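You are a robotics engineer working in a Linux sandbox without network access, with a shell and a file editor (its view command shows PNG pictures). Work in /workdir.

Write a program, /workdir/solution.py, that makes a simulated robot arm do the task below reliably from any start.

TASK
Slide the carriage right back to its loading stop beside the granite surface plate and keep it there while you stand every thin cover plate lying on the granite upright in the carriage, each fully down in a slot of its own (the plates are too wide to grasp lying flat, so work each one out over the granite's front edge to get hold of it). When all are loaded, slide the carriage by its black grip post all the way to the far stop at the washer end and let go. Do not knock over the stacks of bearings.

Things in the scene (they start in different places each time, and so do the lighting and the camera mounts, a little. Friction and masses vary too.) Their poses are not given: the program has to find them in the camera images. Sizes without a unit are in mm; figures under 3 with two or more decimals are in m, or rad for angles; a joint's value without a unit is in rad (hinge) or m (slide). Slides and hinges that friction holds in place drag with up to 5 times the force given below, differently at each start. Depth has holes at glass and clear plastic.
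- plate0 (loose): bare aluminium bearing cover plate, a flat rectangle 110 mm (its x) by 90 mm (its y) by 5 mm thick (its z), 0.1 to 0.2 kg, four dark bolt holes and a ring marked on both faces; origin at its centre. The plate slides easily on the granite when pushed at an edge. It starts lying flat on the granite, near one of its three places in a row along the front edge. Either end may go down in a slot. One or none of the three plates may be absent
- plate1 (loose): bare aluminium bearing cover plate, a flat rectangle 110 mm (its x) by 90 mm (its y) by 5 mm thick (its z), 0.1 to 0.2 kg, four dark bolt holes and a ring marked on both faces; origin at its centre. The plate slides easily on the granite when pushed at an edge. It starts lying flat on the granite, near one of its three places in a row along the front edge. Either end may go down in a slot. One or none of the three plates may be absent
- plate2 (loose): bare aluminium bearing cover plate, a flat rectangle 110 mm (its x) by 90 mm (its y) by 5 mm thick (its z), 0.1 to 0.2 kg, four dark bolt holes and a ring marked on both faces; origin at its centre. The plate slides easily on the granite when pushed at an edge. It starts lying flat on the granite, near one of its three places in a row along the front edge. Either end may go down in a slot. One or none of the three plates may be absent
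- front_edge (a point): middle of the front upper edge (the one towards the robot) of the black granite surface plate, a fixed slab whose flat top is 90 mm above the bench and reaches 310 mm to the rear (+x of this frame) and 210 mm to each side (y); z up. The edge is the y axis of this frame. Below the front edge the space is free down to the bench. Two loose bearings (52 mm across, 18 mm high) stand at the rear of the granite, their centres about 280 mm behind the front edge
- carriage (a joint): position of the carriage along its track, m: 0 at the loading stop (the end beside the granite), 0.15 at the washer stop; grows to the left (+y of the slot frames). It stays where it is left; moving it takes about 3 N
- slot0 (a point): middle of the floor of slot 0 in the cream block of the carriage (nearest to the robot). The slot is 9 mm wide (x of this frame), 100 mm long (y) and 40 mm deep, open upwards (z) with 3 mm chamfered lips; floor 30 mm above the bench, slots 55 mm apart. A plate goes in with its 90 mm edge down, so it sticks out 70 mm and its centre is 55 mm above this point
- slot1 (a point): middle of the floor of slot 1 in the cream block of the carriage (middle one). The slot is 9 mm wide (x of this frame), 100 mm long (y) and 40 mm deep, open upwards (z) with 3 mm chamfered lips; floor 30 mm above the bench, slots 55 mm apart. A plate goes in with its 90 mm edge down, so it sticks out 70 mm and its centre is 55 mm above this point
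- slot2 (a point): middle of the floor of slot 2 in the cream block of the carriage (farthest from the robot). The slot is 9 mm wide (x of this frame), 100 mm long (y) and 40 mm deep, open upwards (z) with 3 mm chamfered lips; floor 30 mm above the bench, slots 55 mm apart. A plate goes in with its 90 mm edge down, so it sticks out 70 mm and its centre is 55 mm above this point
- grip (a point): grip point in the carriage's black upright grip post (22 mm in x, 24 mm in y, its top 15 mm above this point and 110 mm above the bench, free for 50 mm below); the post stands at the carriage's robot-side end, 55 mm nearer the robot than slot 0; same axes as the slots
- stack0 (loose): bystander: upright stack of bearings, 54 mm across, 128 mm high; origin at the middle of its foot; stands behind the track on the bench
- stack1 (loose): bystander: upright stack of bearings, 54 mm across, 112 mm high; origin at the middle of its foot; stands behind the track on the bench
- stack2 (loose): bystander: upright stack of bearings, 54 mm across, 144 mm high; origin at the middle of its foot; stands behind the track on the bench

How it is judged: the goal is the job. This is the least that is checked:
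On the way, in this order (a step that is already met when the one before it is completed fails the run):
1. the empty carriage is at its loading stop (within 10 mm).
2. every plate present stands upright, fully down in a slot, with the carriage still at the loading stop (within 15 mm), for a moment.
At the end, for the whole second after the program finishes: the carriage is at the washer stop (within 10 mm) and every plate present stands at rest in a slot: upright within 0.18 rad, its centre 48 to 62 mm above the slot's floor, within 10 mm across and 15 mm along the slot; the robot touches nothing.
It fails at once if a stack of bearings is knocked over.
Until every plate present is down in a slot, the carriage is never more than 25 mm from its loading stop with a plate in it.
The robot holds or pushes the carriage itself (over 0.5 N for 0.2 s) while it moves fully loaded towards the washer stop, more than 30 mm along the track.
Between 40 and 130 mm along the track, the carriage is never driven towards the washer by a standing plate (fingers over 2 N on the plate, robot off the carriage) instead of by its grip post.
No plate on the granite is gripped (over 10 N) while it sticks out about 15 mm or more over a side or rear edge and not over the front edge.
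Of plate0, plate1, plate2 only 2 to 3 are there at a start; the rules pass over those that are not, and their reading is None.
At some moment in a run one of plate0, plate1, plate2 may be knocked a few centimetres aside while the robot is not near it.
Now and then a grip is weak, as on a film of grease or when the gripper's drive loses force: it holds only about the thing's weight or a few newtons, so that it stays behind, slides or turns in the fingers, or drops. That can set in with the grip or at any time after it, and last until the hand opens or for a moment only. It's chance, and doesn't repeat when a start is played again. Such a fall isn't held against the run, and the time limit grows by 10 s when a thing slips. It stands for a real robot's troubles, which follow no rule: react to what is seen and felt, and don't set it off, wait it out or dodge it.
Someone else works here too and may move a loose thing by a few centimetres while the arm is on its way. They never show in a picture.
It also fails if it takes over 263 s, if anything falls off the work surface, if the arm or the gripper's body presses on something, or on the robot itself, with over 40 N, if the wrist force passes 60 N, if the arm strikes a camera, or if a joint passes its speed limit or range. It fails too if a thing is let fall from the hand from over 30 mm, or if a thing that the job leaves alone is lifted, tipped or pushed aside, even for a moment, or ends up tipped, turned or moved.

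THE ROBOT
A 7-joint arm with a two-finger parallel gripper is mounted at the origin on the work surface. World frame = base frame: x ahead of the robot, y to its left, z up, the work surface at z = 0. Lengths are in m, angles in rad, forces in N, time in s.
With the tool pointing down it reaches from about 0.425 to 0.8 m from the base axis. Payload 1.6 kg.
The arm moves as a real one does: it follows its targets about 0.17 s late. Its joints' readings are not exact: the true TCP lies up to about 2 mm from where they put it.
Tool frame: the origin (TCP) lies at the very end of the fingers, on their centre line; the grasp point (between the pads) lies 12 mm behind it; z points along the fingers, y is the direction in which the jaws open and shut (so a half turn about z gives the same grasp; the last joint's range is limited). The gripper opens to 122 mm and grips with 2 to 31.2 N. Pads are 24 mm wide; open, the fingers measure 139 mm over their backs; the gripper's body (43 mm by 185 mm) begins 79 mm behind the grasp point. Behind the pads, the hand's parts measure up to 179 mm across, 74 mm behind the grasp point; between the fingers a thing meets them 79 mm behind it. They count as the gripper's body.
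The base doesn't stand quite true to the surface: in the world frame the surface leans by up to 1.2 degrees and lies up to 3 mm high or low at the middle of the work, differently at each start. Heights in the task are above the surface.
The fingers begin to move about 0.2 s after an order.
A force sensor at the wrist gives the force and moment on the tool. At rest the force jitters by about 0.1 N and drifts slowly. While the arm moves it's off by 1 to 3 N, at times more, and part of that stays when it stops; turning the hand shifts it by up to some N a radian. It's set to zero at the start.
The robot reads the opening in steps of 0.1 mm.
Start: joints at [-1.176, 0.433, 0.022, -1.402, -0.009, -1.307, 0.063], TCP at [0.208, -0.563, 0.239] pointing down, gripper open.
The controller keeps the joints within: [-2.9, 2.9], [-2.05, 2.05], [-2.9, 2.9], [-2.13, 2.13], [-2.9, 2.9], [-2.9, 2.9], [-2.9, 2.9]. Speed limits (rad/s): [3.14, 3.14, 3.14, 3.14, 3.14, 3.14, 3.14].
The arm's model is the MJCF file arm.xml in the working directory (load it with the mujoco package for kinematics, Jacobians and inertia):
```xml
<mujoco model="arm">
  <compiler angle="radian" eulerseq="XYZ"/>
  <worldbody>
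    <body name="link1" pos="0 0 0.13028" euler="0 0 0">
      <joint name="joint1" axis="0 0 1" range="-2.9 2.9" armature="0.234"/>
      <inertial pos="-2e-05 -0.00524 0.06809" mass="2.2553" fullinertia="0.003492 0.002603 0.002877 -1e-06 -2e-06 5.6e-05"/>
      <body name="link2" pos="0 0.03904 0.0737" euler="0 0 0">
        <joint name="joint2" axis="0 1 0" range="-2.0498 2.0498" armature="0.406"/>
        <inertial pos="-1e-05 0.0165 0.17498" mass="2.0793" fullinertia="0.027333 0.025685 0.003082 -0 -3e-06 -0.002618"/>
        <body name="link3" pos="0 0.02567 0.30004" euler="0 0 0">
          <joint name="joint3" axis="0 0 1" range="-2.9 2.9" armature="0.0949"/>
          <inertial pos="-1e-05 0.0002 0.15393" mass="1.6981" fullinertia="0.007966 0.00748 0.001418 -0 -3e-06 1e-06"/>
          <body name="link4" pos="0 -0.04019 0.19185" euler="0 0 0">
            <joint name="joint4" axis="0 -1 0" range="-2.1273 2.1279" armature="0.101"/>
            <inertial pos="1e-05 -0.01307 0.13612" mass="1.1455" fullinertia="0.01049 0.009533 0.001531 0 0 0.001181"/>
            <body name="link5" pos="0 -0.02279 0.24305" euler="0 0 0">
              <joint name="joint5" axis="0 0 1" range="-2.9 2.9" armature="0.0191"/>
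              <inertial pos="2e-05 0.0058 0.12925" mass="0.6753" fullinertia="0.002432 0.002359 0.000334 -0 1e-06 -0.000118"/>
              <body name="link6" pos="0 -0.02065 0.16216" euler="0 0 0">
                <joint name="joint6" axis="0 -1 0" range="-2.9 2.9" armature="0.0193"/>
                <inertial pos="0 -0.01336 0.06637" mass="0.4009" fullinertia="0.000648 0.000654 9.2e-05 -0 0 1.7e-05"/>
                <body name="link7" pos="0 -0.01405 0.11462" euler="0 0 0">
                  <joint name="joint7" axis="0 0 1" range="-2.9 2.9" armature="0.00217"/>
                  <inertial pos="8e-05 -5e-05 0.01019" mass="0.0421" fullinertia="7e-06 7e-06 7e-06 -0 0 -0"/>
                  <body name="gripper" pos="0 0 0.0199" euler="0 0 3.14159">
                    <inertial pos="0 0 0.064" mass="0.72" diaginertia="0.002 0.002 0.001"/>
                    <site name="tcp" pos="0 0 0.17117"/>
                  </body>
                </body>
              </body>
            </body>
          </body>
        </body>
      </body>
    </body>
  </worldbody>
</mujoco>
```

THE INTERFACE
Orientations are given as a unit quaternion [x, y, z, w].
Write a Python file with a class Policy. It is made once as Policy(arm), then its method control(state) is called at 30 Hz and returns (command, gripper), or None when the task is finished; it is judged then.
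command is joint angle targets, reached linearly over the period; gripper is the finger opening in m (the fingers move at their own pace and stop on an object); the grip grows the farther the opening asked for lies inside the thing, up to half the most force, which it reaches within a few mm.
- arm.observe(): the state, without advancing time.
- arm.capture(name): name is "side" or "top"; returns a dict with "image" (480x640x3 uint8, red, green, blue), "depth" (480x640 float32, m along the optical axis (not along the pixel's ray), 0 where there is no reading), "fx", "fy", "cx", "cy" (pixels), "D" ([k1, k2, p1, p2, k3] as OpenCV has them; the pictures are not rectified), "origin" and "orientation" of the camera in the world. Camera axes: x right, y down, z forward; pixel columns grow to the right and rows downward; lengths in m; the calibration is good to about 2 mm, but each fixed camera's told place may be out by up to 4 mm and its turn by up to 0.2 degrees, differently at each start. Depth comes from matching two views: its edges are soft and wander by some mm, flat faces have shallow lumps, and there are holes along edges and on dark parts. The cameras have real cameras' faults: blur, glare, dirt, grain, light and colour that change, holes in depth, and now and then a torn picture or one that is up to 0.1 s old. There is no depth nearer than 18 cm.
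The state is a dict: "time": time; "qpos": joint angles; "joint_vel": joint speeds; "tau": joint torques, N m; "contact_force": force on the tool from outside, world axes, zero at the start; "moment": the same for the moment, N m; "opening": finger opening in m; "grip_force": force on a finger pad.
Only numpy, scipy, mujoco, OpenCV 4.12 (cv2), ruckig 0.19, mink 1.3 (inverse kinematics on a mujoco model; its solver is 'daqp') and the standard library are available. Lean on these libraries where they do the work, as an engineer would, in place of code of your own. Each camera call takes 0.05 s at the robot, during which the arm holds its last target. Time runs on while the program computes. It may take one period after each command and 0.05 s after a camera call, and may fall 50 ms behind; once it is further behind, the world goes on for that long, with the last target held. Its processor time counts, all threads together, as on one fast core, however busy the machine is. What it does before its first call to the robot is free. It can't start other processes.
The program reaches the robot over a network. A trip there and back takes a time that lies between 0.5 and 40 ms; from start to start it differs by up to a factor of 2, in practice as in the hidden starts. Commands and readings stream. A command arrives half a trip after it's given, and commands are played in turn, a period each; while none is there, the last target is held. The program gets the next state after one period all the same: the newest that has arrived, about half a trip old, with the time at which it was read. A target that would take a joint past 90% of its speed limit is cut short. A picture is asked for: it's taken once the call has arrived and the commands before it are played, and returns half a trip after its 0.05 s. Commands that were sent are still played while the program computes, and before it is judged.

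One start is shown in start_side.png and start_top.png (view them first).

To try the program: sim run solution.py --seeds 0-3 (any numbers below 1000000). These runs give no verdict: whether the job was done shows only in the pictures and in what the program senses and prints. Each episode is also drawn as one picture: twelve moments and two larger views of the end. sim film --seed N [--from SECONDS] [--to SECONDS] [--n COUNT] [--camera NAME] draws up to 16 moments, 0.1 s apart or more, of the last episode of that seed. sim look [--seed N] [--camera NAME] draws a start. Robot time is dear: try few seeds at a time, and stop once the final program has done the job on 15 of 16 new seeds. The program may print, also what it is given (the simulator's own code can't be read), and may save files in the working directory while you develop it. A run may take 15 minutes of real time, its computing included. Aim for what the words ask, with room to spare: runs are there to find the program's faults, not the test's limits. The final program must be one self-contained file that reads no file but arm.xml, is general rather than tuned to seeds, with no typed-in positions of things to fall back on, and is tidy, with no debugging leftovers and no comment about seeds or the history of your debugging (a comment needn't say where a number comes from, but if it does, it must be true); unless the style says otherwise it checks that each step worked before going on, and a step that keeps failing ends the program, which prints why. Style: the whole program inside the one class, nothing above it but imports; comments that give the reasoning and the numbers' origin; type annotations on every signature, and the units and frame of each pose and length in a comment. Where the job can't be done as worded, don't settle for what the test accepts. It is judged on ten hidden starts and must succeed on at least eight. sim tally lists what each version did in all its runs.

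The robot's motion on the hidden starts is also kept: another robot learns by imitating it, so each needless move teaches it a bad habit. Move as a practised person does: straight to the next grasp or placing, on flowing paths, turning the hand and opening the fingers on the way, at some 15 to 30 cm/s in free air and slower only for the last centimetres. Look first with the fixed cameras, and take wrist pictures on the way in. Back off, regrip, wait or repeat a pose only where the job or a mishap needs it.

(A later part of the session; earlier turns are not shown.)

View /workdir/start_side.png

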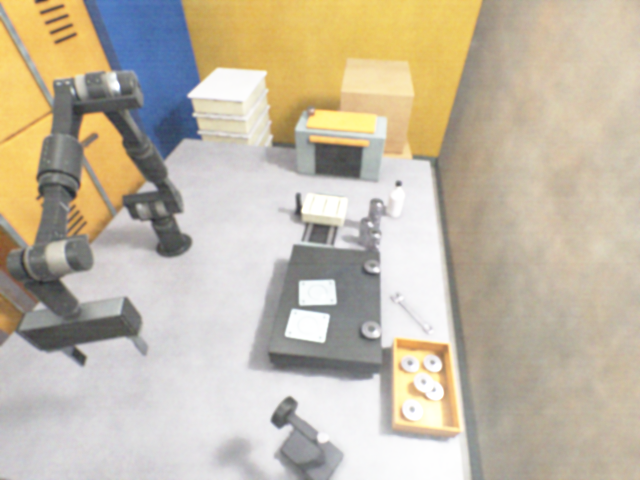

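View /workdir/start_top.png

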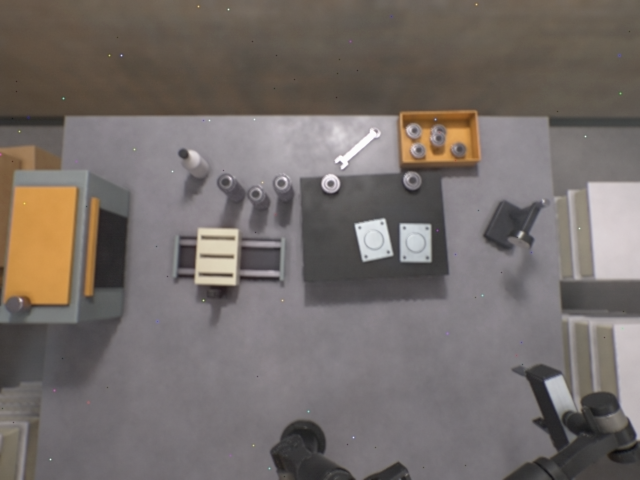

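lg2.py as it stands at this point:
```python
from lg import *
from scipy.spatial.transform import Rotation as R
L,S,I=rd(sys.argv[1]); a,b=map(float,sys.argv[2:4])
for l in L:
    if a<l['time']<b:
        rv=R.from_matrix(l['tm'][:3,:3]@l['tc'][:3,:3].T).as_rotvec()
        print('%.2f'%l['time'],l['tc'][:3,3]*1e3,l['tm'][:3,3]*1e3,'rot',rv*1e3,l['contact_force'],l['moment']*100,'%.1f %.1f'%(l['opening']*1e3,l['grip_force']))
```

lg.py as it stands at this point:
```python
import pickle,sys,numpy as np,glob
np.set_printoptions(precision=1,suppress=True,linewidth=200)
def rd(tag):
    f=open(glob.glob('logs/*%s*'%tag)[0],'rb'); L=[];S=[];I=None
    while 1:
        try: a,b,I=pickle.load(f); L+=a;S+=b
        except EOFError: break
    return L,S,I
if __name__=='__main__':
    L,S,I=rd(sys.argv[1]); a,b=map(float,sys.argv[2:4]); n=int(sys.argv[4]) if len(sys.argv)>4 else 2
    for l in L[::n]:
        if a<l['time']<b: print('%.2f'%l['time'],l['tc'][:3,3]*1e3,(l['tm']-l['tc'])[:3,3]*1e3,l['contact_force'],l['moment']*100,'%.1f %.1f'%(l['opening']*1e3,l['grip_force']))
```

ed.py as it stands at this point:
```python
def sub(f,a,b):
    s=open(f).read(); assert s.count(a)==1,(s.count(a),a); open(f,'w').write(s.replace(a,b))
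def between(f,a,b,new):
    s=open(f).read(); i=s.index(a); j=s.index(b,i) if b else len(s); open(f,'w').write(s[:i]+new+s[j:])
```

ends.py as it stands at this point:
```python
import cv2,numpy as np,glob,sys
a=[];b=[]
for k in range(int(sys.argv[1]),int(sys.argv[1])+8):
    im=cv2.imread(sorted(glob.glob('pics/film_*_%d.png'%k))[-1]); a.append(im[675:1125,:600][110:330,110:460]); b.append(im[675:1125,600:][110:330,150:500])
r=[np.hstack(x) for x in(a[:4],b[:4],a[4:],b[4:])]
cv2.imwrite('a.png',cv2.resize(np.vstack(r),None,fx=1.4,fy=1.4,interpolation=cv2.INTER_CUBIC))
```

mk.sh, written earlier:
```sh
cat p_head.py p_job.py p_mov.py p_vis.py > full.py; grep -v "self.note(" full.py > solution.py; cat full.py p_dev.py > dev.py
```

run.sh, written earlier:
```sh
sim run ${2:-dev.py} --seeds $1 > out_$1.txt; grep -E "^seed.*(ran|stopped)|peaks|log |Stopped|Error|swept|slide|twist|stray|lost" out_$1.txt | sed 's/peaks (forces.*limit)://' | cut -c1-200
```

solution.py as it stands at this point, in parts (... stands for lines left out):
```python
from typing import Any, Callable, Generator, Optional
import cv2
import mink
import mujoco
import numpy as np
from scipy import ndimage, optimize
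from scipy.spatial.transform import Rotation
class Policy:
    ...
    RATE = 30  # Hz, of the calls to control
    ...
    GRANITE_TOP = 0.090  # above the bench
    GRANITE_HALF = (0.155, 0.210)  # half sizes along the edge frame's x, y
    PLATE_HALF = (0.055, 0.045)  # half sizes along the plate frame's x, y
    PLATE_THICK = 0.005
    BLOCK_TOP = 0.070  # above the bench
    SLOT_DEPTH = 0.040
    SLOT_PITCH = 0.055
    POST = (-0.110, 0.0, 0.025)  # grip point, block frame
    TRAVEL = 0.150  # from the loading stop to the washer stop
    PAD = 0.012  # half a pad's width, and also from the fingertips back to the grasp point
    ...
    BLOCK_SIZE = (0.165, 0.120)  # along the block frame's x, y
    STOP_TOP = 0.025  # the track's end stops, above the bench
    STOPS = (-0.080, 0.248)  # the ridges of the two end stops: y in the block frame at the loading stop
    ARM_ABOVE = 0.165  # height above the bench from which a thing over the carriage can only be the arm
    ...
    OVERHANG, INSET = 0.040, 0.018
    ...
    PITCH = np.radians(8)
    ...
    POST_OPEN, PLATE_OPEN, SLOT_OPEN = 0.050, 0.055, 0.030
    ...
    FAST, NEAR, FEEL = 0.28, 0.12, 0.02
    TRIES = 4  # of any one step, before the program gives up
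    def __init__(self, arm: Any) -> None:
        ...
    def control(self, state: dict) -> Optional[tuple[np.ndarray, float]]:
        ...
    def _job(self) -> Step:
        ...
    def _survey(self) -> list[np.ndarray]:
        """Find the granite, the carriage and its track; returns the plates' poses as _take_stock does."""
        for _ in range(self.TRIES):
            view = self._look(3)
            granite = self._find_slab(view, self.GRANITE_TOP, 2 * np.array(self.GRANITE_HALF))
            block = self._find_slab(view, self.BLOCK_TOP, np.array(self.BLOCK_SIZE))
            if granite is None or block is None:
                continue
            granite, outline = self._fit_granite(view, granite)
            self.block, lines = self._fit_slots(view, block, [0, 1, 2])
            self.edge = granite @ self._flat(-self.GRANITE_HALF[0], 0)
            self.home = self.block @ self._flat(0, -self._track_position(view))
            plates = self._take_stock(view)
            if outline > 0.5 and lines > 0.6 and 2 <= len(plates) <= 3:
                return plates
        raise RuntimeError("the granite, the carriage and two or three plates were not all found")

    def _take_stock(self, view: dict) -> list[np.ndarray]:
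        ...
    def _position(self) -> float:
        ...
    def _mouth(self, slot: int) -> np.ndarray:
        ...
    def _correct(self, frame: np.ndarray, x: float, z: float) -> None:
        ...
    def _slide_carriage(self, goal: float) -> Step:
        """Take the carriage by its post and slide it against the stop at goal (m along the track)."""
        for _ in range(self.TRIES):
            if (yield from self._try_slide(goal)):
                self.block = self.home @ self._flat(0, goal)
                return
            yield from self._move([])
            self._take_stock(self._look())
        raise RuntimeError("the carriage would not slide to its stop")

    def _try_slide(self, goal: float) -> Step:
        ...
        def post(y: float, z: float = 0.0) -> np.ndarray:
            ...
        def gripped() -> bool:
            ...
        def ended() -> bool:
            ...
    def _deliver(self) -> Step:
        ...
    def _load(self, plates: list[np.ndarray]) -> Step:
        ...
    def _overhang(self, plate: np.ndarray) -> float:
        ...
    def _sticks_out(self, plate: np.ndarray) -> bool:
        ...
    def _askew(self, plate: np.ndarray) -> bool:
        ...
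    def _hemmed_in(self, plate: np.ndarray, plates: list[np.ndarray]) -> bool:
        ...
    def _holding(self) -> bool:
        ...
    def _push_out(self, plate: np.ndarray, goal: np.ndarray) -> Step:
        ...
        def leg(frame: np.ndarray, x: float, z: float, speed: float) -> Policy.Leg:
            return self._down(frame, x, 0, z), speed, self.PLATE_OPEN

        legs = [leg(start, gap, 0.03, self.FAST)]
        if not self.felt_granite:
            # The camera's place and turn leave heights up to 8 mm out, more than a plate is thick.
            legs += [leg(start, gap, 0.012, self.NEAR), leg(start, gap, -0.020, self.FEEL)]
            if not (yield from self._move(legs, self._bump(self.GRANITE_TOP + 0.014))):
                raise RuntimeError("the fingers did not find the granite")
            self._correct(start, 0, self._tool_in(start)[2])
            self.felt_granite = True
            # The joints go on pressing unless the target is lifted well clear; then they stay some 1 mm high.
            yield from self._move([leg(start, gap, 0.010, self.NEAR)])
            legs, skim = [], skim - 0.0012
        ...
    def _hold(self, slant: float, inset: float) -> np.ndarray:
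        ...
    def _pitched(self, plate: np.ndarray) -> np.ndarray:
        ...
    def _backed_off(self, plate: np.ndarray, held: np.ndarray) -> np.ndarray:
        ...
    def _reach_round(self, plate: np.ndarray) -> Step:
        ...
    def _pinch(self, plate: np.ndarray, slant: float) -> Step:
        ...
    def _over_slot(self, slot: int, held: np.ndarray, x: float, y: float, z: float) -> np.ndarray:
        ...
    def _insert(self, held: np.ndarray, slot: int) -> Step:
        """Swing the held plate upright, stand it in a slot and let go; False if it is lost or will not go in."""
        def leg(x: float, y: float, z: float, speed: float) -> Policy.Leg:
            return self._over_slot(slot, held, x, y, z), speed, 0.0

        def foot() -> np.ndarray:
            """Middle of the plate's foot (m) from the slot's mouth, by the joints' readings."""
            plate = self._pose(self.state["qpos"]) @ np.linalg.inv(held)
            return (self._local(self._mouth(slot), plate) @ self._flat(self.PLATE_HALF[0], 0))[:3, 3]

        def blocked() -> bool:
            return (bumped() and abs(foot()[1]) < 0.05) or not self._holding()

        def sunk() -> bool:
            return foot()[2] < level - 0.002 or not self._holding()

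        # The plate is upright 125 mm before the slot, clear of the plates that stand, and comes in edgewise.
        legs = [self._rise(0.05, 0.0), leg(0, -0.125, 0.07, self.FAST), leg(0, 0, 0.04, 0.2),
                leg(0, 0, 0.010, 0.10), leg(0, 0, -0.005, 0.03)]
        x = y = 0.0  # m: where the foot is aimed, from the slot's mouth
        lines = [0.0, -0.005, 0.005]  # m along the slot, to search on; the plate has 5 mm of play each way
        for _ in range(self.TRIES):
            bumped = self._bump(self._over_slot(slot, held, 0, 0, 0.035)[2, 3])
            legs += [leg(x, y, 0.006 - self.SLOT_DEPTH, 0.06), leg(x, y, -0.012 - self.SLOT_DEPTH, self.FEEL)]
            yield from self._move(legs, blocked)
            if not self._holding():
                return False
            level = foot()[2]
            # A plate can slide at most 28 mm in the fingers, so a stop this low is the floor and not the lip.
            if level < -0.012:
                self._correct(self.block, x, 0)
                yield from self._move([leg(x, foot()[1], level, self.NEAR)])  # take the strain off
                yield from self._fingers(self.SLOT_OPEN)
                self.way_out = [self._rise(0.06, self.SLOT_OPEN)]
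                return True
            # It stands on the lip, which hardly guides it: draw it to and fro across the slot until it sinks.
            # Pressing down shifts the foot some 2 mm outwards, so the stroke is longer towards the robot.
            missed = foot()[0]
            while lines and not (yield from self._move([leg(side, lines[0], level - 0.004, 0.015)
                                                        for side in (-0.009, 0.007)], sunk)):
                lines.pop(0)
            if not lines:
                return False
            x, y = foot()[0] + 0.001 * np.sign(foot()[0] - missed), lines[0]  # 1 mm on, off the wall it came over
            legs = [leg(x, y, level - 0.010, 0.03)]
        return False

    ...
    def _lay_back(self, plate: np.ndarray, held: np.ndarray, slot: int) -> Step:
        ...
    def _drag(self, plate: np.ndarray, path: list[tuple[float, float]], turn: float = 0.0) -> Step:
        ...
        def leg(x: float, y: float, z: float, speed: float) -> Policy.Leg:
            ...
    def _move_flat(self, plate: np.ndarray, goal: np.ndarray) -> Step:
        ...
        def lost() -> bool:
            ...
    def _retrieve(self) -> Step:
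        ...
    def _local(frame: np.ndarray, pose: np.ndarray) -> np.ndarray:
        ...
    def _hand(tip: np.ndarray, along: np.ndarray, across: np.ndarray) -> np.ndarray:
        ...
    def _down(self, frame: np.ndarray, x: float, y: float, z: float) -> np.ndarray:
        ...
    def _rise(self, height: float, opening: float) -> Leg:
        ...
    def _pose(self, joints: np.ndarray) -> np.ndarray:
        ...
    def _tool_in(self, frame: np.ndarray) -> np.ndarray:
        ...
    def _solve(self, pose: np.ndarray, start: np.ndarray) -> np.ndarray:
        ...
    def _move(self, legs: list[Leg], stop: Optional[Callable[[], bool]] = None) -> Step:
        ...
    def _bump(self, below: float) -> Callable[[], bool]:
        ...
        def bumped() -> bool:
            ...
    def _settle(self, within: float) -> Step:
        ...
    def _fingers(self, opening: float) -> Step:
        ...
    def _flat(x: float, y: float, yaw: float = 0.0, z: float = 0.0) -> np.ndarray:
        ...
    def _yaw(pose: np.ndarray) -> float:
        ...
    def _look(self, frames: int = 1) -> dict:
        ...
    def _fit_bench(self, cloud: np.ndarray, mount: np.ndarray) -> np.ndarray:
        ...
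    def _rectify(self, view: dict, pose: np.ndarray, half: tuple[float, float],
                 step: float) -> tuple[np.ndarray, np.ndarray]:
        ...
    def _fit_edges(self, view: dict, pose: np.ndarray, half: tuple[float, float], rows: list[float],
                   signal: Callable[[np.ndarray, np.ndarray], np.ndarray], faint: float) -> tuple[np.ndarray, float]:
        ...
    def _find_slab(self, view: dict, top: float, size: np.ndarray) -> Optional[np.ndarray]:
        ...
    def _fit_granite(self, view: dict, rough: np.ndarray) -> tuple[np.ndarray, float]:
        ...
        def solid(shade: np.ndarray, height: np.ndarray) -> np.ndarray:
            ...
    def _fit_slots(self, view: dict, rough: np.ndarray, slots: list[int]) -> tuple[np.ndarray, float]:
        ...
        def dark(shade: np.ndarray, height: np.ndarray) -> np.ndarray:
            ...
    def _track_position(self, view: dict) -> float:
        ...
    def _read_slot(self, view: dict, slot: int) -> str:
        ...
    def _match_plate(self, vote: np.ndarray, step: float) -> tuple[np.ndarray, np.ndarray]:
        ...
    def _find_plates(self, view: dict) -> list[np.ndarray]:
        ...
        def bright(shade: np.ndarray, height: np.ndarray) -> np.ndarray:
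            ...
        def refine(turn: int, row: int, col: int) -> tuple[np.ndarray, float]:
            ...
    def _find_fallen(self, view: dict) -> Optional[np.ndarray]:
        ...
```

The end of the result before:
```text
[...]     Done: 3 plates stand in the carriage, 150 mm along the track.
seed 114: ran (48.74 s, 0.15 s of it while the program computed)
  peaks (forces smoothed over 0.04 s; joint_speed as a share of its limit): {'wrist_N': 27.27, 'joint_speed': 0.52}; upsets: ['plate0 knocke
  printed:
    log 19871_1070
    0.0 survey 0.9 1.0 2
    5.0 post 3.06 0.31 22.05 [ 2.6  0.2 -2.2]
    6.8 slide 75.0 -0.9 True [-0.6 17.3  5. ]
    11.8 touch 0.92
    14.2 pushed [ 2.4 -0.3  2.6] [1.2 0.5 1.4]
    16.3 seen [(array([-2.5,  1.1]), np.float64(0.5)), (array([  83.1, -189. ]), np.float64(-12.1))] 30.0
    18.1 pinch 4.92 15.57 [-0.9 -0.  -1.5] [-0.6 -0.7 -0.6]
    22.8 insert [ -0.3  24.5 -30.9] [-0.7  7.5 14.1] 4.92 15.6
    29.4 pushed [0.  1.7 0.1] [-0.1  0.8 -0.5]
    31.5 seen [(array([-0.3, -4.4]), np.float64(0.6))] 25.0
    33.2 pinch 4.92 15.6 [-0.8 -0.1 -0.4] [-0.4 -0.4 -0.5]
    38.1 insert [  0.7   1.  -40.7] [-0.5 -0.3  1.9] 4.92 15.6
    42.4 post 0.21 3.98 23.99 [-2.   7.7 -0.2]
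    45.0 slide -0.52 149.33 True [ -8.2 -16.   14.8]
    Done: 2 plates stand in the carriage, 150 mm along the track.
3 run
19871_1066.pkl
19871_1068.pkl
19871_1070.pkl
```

```bash
cd /workdir; python lg2.py 19871_1070 20.6 22.2 | awk 'NR%3==0'; cat > an11.py <<'E'
# offset of seated plates along the slot, and slot fit against the block's outline
from lg import *
import os
exec(open('full.py').read()); Policy.note=lambda *a:0
class A:
    def capture(s,n):
        if s.c is None: s.i+=1; return S[s.i%3][2]
        return s.c
import pickle
for f in sorted(glob.glob('logs/*'))+sorted(glob.glob('/tmp/old/18[4-9]*')):
    fh=open(f,'rb');S=[]
    while 1:
        try: S+=pickle.load(fh)[1]
        except EOFError: break
    a=A();a.i=0;P=Policy(a);a.c=None;P._survey(); v=P._look(3); b0=P.block.copy()
    out=[]
    for blk,vv in [(b0,v)]+[(None,c) for t,n,c in S[4:5]]:
        if blk is None: a.c=vv; vv=P._look(); P.block=P.home.copy(); P._take_stock(vv); blk=P.block
        s,h=P._rectify(vv,blk,(.07,.08),.0005)
        rows=np.r_[70:100,180:210]; pr=s[rows].mean(0); g=np.gradient(ndimage.gaussian_filter1d(pr,1))
        left=(np.argmin(g[250:310])+250-160)*.5
        sl=np.mean([s[r-4:r+5].mean(0) for r in(30,140,250)],0); g=np.gradient(ndimage.gaussian_filter1d(sl,1))
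        out.append((left,(np.argmin(g[45:80])+45-160)*.5,(np.argmax(g[240:272])+240-160)*.5))
    print(f[-15:],out)
E
python an11.py
```

```text
20.70 [512.1 100.7 204.4] [505.9  54.4 214.3] rot [ 5.5 -3.  -1.3] [-1.1  1.  -2.3] [-39.1   4.9   3. ] 4.9 15.6
20.80 [512.  119.8 199.6] [509.5  72.3 212.5] rot [ 0.8 -3.  -1.4] [ 1.1 -0.9 -1.2] [-39.2  -9.3  -6.4] 4.9 15.6
20.90 [511.8 136.5 194.2] [509.3  91.7 208.2] rot [ 0.3  0.5 -0.5] [-1.  -0.1 -0.7] [-40.   -1.7   0.1] 4.9 15.6
21.00 [511.7 147.  187.1] [509.4 110.7 203.7] rot [ 0.2  1.  -0.3] [ 0.2  1.2 -2.1] [-38.6  -0.4  -0.7] 4.9 15.6
21.10 [511.6 151.  178.3] [509.1 128.1 198.4] rot [0.4 1.1 1.3] [ 1.1 -1.  -2.9] [-37.7   1.9   0.6] 4.9 15.6
21.20 [511.6 151.5 169.4] [509.3 143.1 191.3] rot [ 0.6 -0.8  6. ] [-0.8 -1.3 -3.4] [-35.   -1.7  -3. ] 4.9 15.6
21.30 [511.5 151.4 162.6] [509.4 150.7 182.3] rot [1.1 0.3 6.4] [-0.2  0.2 -1.5] [-36.   -2.9   0. ] 4.9 15.6
21.40 [511.5 151.4 158.2] [510.8 149.4 172.8] rot [-0.2  1.  -0.6] [ 0.1  1.2 -2.2] [-41.1   1.5   0. ] 4.9 15.6
21.50 [511.5 151.4 155. ] [512.  147.  165.2] rot [-0.8  1.4 -7.1] [-0.2  0.2 -2.7] [-41.7  -1.3  -1.7] 4.9 15.6
21.60 [511.5 151.4 152. ] [512.2 146.7 159.9] rot [-1.7  1.1 -8.2] [-0.9 -0.9 -2. ] [-43.3   0.1  -0.6] 4.9 15.6
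21.70 [511.5 151.4 148.6] [511.9 149.8 156.3] rot [ 0.6  0.9 -3.9] [-0.1  0.9 -2.1] [-33.4   0.1   0.8] 4.9 15.6
21.80 [511.6 151.5 144.2] [511.6 150.9 153. ] rot [-0.   0.3 -1.2] [-0.5  0.3 -2.4] [-38.9  -1.1   0.2] 4.9 15.6
21.90 [511.6 151.5 138.8] [511.8 150.7 149.6] rot [-0.3 -0.1 -1.5] [-1.  -0.3 -2.1] [-39.6  -0.1  -0.2] 4.9 15.6
22.00 [511.7 151.5 132.9] [512.4 152.2 148. ] rot [ 4.1 -0.8 -2.2] [-1.3  0.5  5.3] [6.6 4.  1. ] 4.9 15.6
22.10 [511.6 151.5 127. ] [512.3 157.3 144.8] rot [13.8 -0.8 -0.3] [-0.7  0.5  8. ] [54.3  4.6  2.2] 4.9 15.6
/19871_1066.pkl [(np.float64(62.0), np.float64(-50.0), np.float64(49.5)), (np.float64(62.0), np.float64(-49.5), np.float64(50.0))]
/19871_1068.pkl [(np.float64(62.0), np.float64(-49.5), np.float64(51.0)), (np.float64(63.5), np.float64(-49.5), np.float64(50.0))]
/19871_1070.pkl [(np.float64(62.0), np.float64(-50.0), np.float64(50.5)), (np.float64(60.5), np.float64(-50.0), np.float64(50.5))]
18401_11821.pkl [(np.float64(61.0), np.float64(-49.5), np.float64(50.0))]
18401_11822.pkl [(np.float64(61.0), np.float64(-50.0), np.float64(51.0)), (np.float64(61.5), np.float64(-49.5), np.float64(49.5))]
18401_11826.pkl [(np.float64(62.5), np.float64(-49.0), np.float64(50.5)), (np.float64(62.0), np.float64(-51.0), np.float64(50.0))]
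18401_11827.pkl [(np.float64(63.0), np.float64(-48.5), np.float64(49.0)), (np.float64(62.5), np.float64(-49.0), np.float64(49.0))]
18497_15122.pkl [(np.float64(62.0), np.float64(-49.5), np.float64(50.5)), (np.float64(62.5), np.float64(-50.5), np.float64(50.5))]
18497_15123.pkl [(np.float64(62.0), np.float64(-50.0), np.float64(50.0)), (np.float64(63.0), np.float64(-50.5), np.float64(51.0))]
18497_15124.pkl [(np.float64(62.5), np.float64(-50.0), np.float64(51.5)), (np.float64(62.5), np.float64(-50.5), np.float64(51.5))]
18497_15125.pkl [(np.float64(61.0), np.float64(-49.5), np.float64(50.0)), (np.float64(61.5), np.float64(-50.0), np.float64(50.0))]
18554_16732.pkl [(np.float64(64.0), np.float64(-47.5), np.float64(48.0)), (np.float64(63.0), np.float64(-48.0), np.float64(48.0))]
18554_16735.pkl [(np.float64(62.5), np.float64(-49.5), np.float64(50.0)), (np.float64(62.0), np.float64(-49.5), np.float64(49.5))]
18560_16889.pkl [(np.float64(63.5), np.float64(-48.5), np.float64(48.0)), (np.float64(63.5), np.float64(-48.0), np.float64(47.5))]
18560_16892.pkl [(np.float64(63.0), np.float64(-51.0), np.float64(50.5)), (np.float64(62.0), np.float64(-49.0), np.float64(50.0))]
18780_22688.pkl [(np.float64(63.5), np.float64(-48.5), np.float64(48.0)), (np.float64(64.0), np.float64(-47.5), np.float64(46.5))]
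18780_22689.pkl [(np.float64(63.0), np.float64(-51.0), np.float64(51.0)), (np.float64(63.5), np.float64(-49.5), np.float64(49.0))]
18780_22690.pkl [(np.float64(62.0), np.float64(-51.5), np.float64(50.5)), (np.float64(61.5), np.float64(-51.0), np.float64(52.0))]
18780_22692.pkl [(np.float64(63.0), np.float64(-51.0), np.float64(50.5)), (np.float64(62.5), np.float64(-49.0), np.float64(50.0))]
18827_24498.pkl [(np.float64(63.0), np.float64(-50.0), np.float64(49.5)), (np.float64(62.5), np.float64(-50.5), np.float64(50.5))]
18839_25079.pkl [(np.float64(63.5), np.float64(-50.5), np.float64(50.0)), (np.float64(63.5), np.float64(-50.0), np.float64(50.0))]
18874_26510.pkl [(np.float64(61.5), np.float64(-49.5), np.float64(50.0)), (np.float64(62.0), np.float64(-50.0), np.float64(50.0))]
18883_26906.pkl [(np.float64(63.5), np.float64(-48.0), np.float64(47.5)), (np.float64(63.5), np.float64(-47.5), np.float64(47.5))]
```

```bash
cd /workdir; mv logs/* /tmp/old/; python - <<'E'
from ed import *
sub('p_job.py','skim - 0.0012','skim - 0.0015')
sub('p_job.py','then they stay some 1 mm high.','then they stay 1 to 2 mm high.')
between('p_job.py',"        # The plate is upright 125","        for _ in range(self.TRIES):\n            bumped",'''        x, y = 0.0, 0.001  # m: the foot's aim from the slot's mouth; coming from the right, it ends some 1 mm short
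        lines = [y, y + 0.005, y - 0.005]  # m along the slot, to search on; the plate has 5 mm of play each way
        # The plate is upright 125 mm before the slot, clear of the plates that stand, and comes in edgewise.
        legs = [self._rise(0.05, 0.0), leg(x, -0.125, 0.07, self.FAST), leg(x, y, 0.04, 0.2),
                leg(x, y, 0.010, 0.10), leg(x, y, -0.005, 0.03)]
''')
E
sh mk.sh; awk 'length>120' solution.py; grep -nE "note|DEV|seed" solution.py; sh run.sh 200-215 solution.py; python ends.py 200; mv a.png e1.png; python ends.py 208
```

View /workdir/e1.png

View /workdir/a.png

```text
seed 200: ran (61.31 s, 0.17 s of it while the program computed)
   {'wrist_N': 22.24, 'joint_speed': 0.43}
    Done: 3 plates stand in the carriage, 150 mm along the track.
seed 201: ran (47.26 s, 0.14 s of it while the program computed)
   {'wrist_N': 26.07, 'joint_speed': 0.43}; upsets: ['plate2 knocked at 10.1 s']
    Done: 2 plates stand in the carriage, 149 mm along the track.
seed 202: ran (60.56 s, 0.16 s of it while the program computed)
   {'wrist_N': 23.71, 'joint_speed': 0.43}; upsets: ['plate0 knocked at 31.5 s']
    Done: 3 plates stand in the carriage, 150 mm along the track.
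seed 203: ran (47.96 s, 0.15 s of it while the program computed)
   {'wrist_N': 22.58, 'joint_speed': 0.47}; upsets: ['plate2 knocked at 26.7 s']
    Done: 2 plates stand in the carriage, 152 mm along the track.
seed 204: ran (64.96 s, 0.16 s of it while the program computed)
   {'wrist_N': 19.88, 'joint_speed': 0.42}; upsets: ['plate0 knocked at 22.3 s']
    Done: 3 plates stand in the carriage, 150 mm along the track.
seed 205: ran (47.19 s, 0.14 s of it while the program computed)
   {'wrist_N': 25.72, 'joint_speed': 0.43}; upsets: ['plate1 knocked at 12.6 s']
    Done: 2 plates stand in the carriage, 150 mm along the track.
seed 206: ran (46.15 s, 0.14 s of it while the program computed)
   {'wrist_N': 19.4, 'joint_speed': 0.42}
    Done: 2 plates stand in the carriage, 151 mm along the track.
seed 207: ran (60.72 s, 0.16 s of it while the program computed)
   {'wrist_N': 27.66, 'joint_speed': 0.55}; upsets: ['plate1 knocked at 43.1 s']
    Done: 3 plates stand in the carriage, 150 mm along the track.
seed 208: ran (60.0 s, 0.15 s of it while the program computed)
   {'wrist_N': 22.32, 'joint_speed': 0.45}; upsets: ['plate0 knocked at 29.3 s']
    Done: 3 plates stand in the carriage, 150 mm along the track.
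seed 209: ran (61.13 s, 0.16 s of it while the program computed)
   {'wrist_N': 25.63, 'joint_speed': 0.49}
    Done: 3 plates stand in the carriage, 150 mm along the track.
seed 210: ran (62.17 s, 0.16 s of it while the program computed)
   {'wrist_N': 22.21, 'joint_speed': 0.53}; upsets: ['plate1 knocked at 39.7 s']
    Done: 3 plates stand in the carriage, 150 mm along the track.
seed 211: ran (59.71 s, 0.15 s of it while the program computed)
   {'wrist_N': 18.95, 'joint_speed': 0.45}; upsets: ['plate2 knocked at 31.9 s']
    Done: 3 plates stand in the carriage, 150 mm along the track.
seed 212: ran (46.23 s, 0.16 s of it while the program computed)
   {'wrist_N': 23.61, 'joint_speed': 0.43}
    Done: 2 plates stand in the carriage, 151 mm along the track.
seed 213: ran (46.88 s, 0.14 s of it while the program computed)
   {'wrist_N': 18.33, 'joint_speed': 0.57}
    Done: 2 plates stand in the carriage, 149 mm along the track.
seed 214: ran (45.66 s, 0.13 s of it while the program computed)
   {'wrist_N': 17.96, 'joint_speed': 0.53}; upsets: ['plate2 knocked at 20.5 s']
    Done: 2 plates stand in the carriage, 151 mm along the track.
seed 215: ran (47.15 s, 0.14 s of it while the program computed)
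   {'wrist_N': 26.43, 'joint_speed': 0.5}
    Done: 2 plates stand in the carriage, 149 mm along the track.
```

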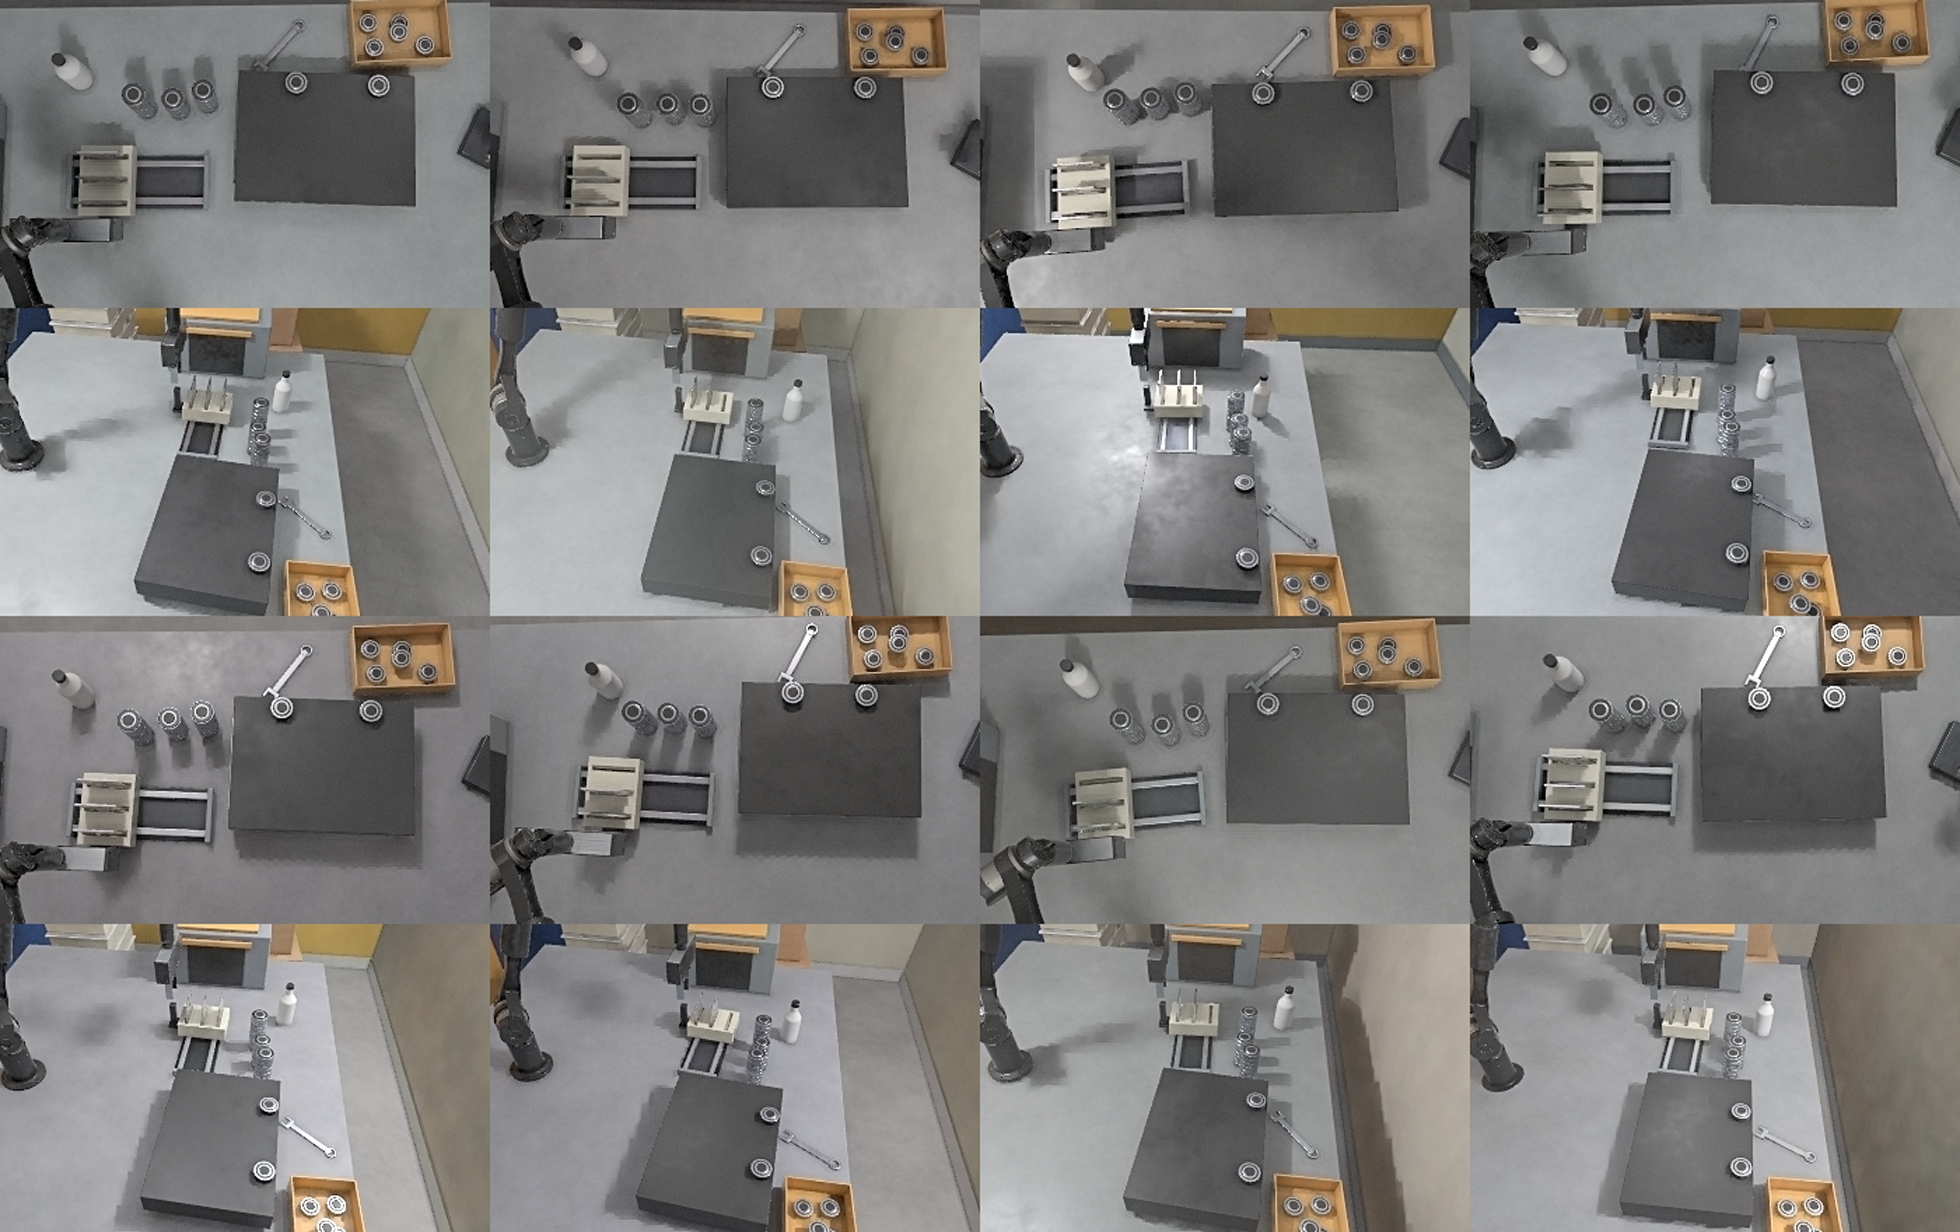

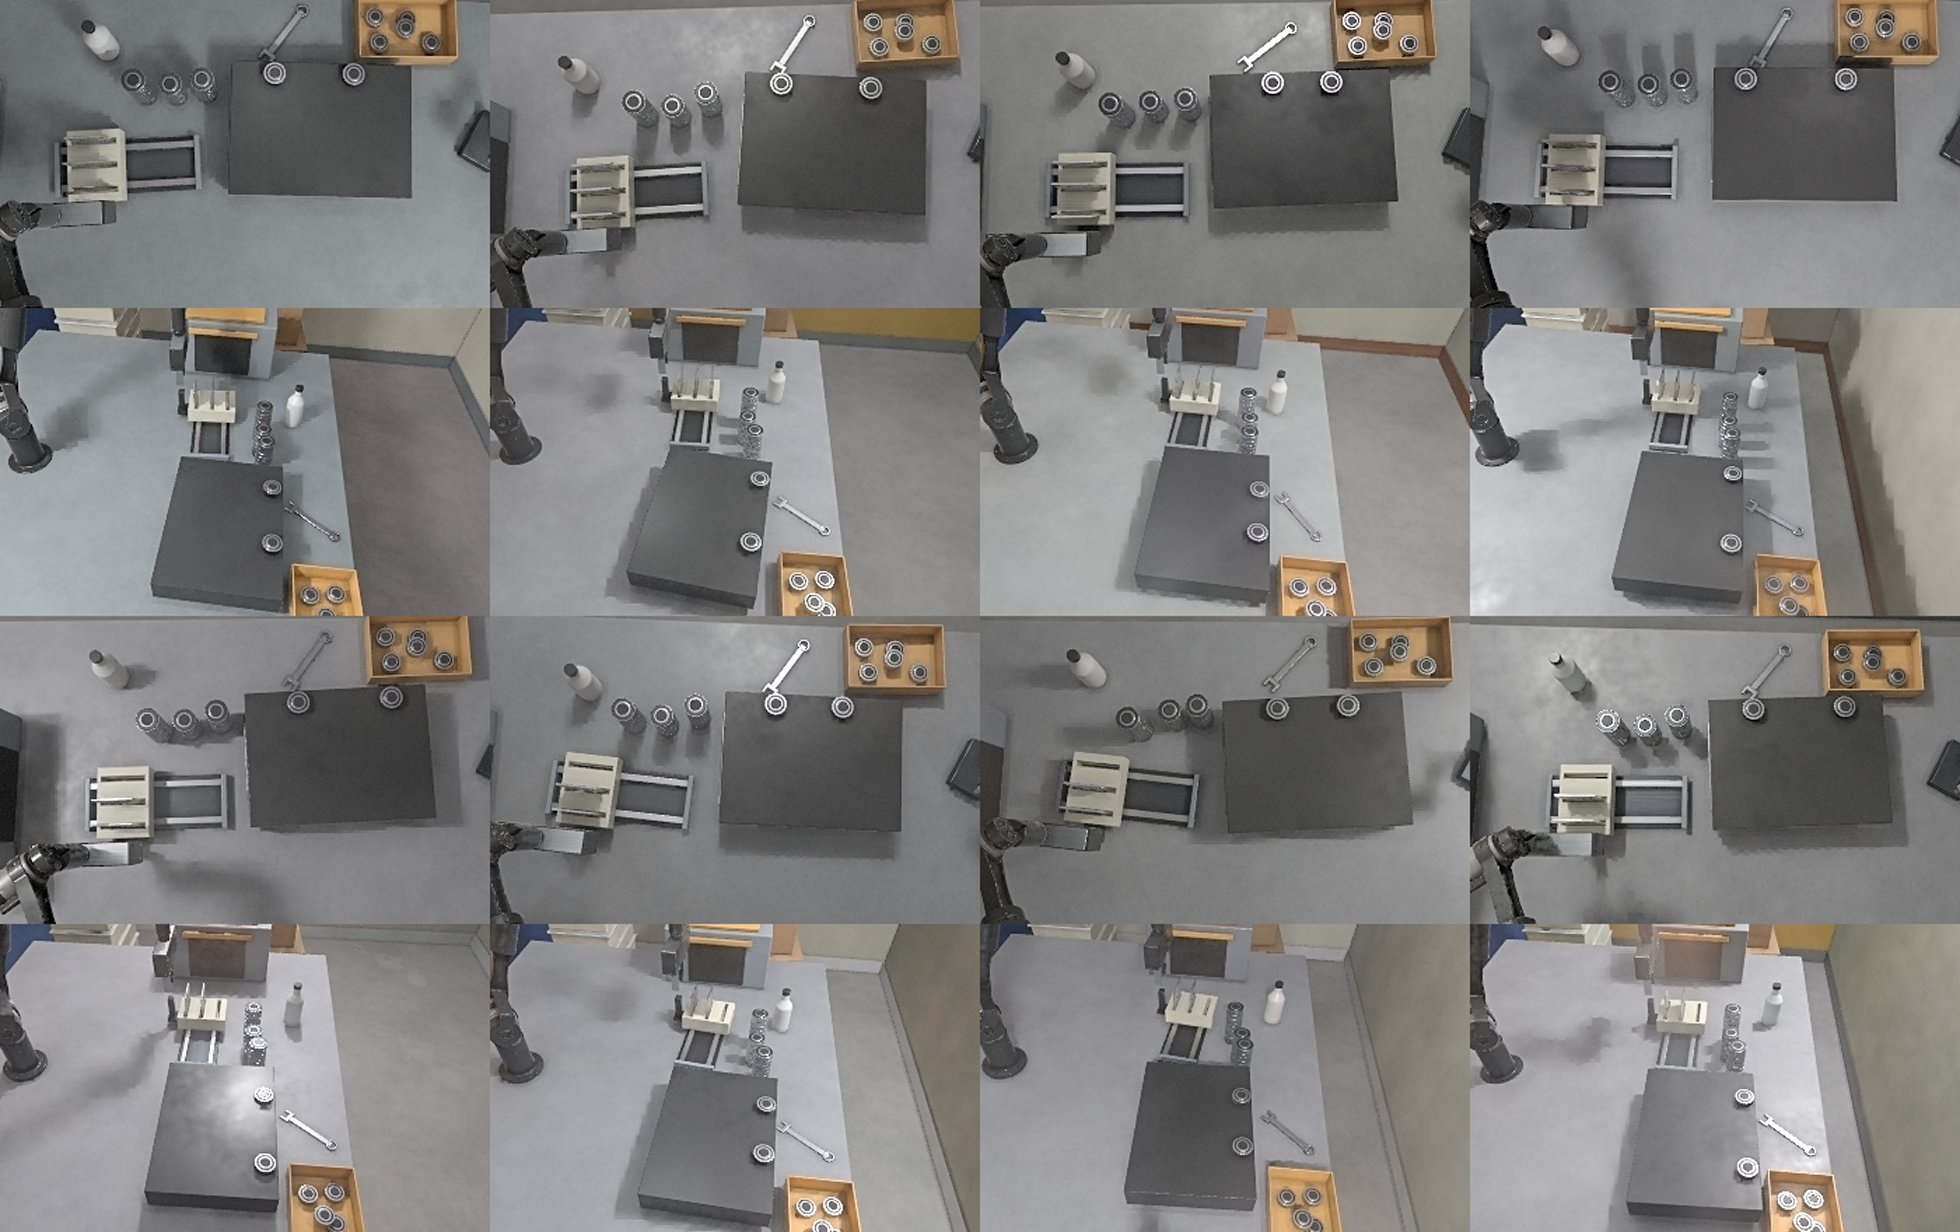

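```bash
cd /workdir; sim tally solution.py | tail -12 | cut -c1-220; mkdir -p /tmp/scratch; for f in *; do case $f in solution.py|arm.xml|start_*.png|pics) ;; *) mv $f /tmp/scratch/;; esac; done; python -B -c "import solution; solution.Policy(None); print('ok')"; ls
```

```text
version 3, exp1.py: 1 runs, on seeds 2; peak wrist force 60 N, highest fall 0 mm, largest shift of a thing to be left alone 0 mm
version 4, dev.py: 2 runs, on seeds 2-3; peak wrist force 60 N, highest fall 20 mm, largest shift of a thing to be left alone 0 mm
version 5, probe.py: 2 runs, on seeds 3-4; peak wrist force 22 N, highest fall 19 mm, largest shift of a thing to be left alone 0 mm
version 6, dev.py: 4 runs, on seeds 2-5; peak wrist force 61 N, highest fall 0 mm, largest shift of a thing to be left alone 0 mm
version 7, dev.py: 8 runs, on seeds 2,6-12; peak wrist force 26 N, highest fall 0 mm, largest shift of a thing to be left alone 0 mm
version 8, dev.py: 8 runs, on seeds 11-18; peak wrist force 25 N, highest fall 0 mm, largest shift of a thing to be left alone 0 mm
version 9, dev.py: 2 runs, on seeds 11-12; peak wrist force 26 N, highest fall 0 mm, largest shift of a thing to be left alone 0 mm
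version 10, drop.py: 4 runs, on seeds 20-23; peak wrist force 43 N, highest fall 82 mm, largest shift of a thing to be left alone 0 mm
version 11, drop.py: 4 runs, on seeds 20-23; peak wrist force 29 N, highest fall 95 mm, largest shift of a thing to be left alone 0 mm
version 12, solution.py: 16 runs, on seeds 100-115; peak wrist force 28 N, highest fall 0 mm, largest shift of a thing to be left alone 0 mm
version 13, dev.py: 3 runs, on seeds 100,109,114; peak wrist force 27 N, highest fall 0 mm, largest shift of a thing to be left alone 0 mm
version 14, solution.py as it stands: 16 runs, on seeds 200-215; peak wrist force 28 N, highest fall 0 mm, largest shift of a thing to be left alone 0 mm
ok
arm.xml
pics
solution.py
start_side.png
start_top.png
```

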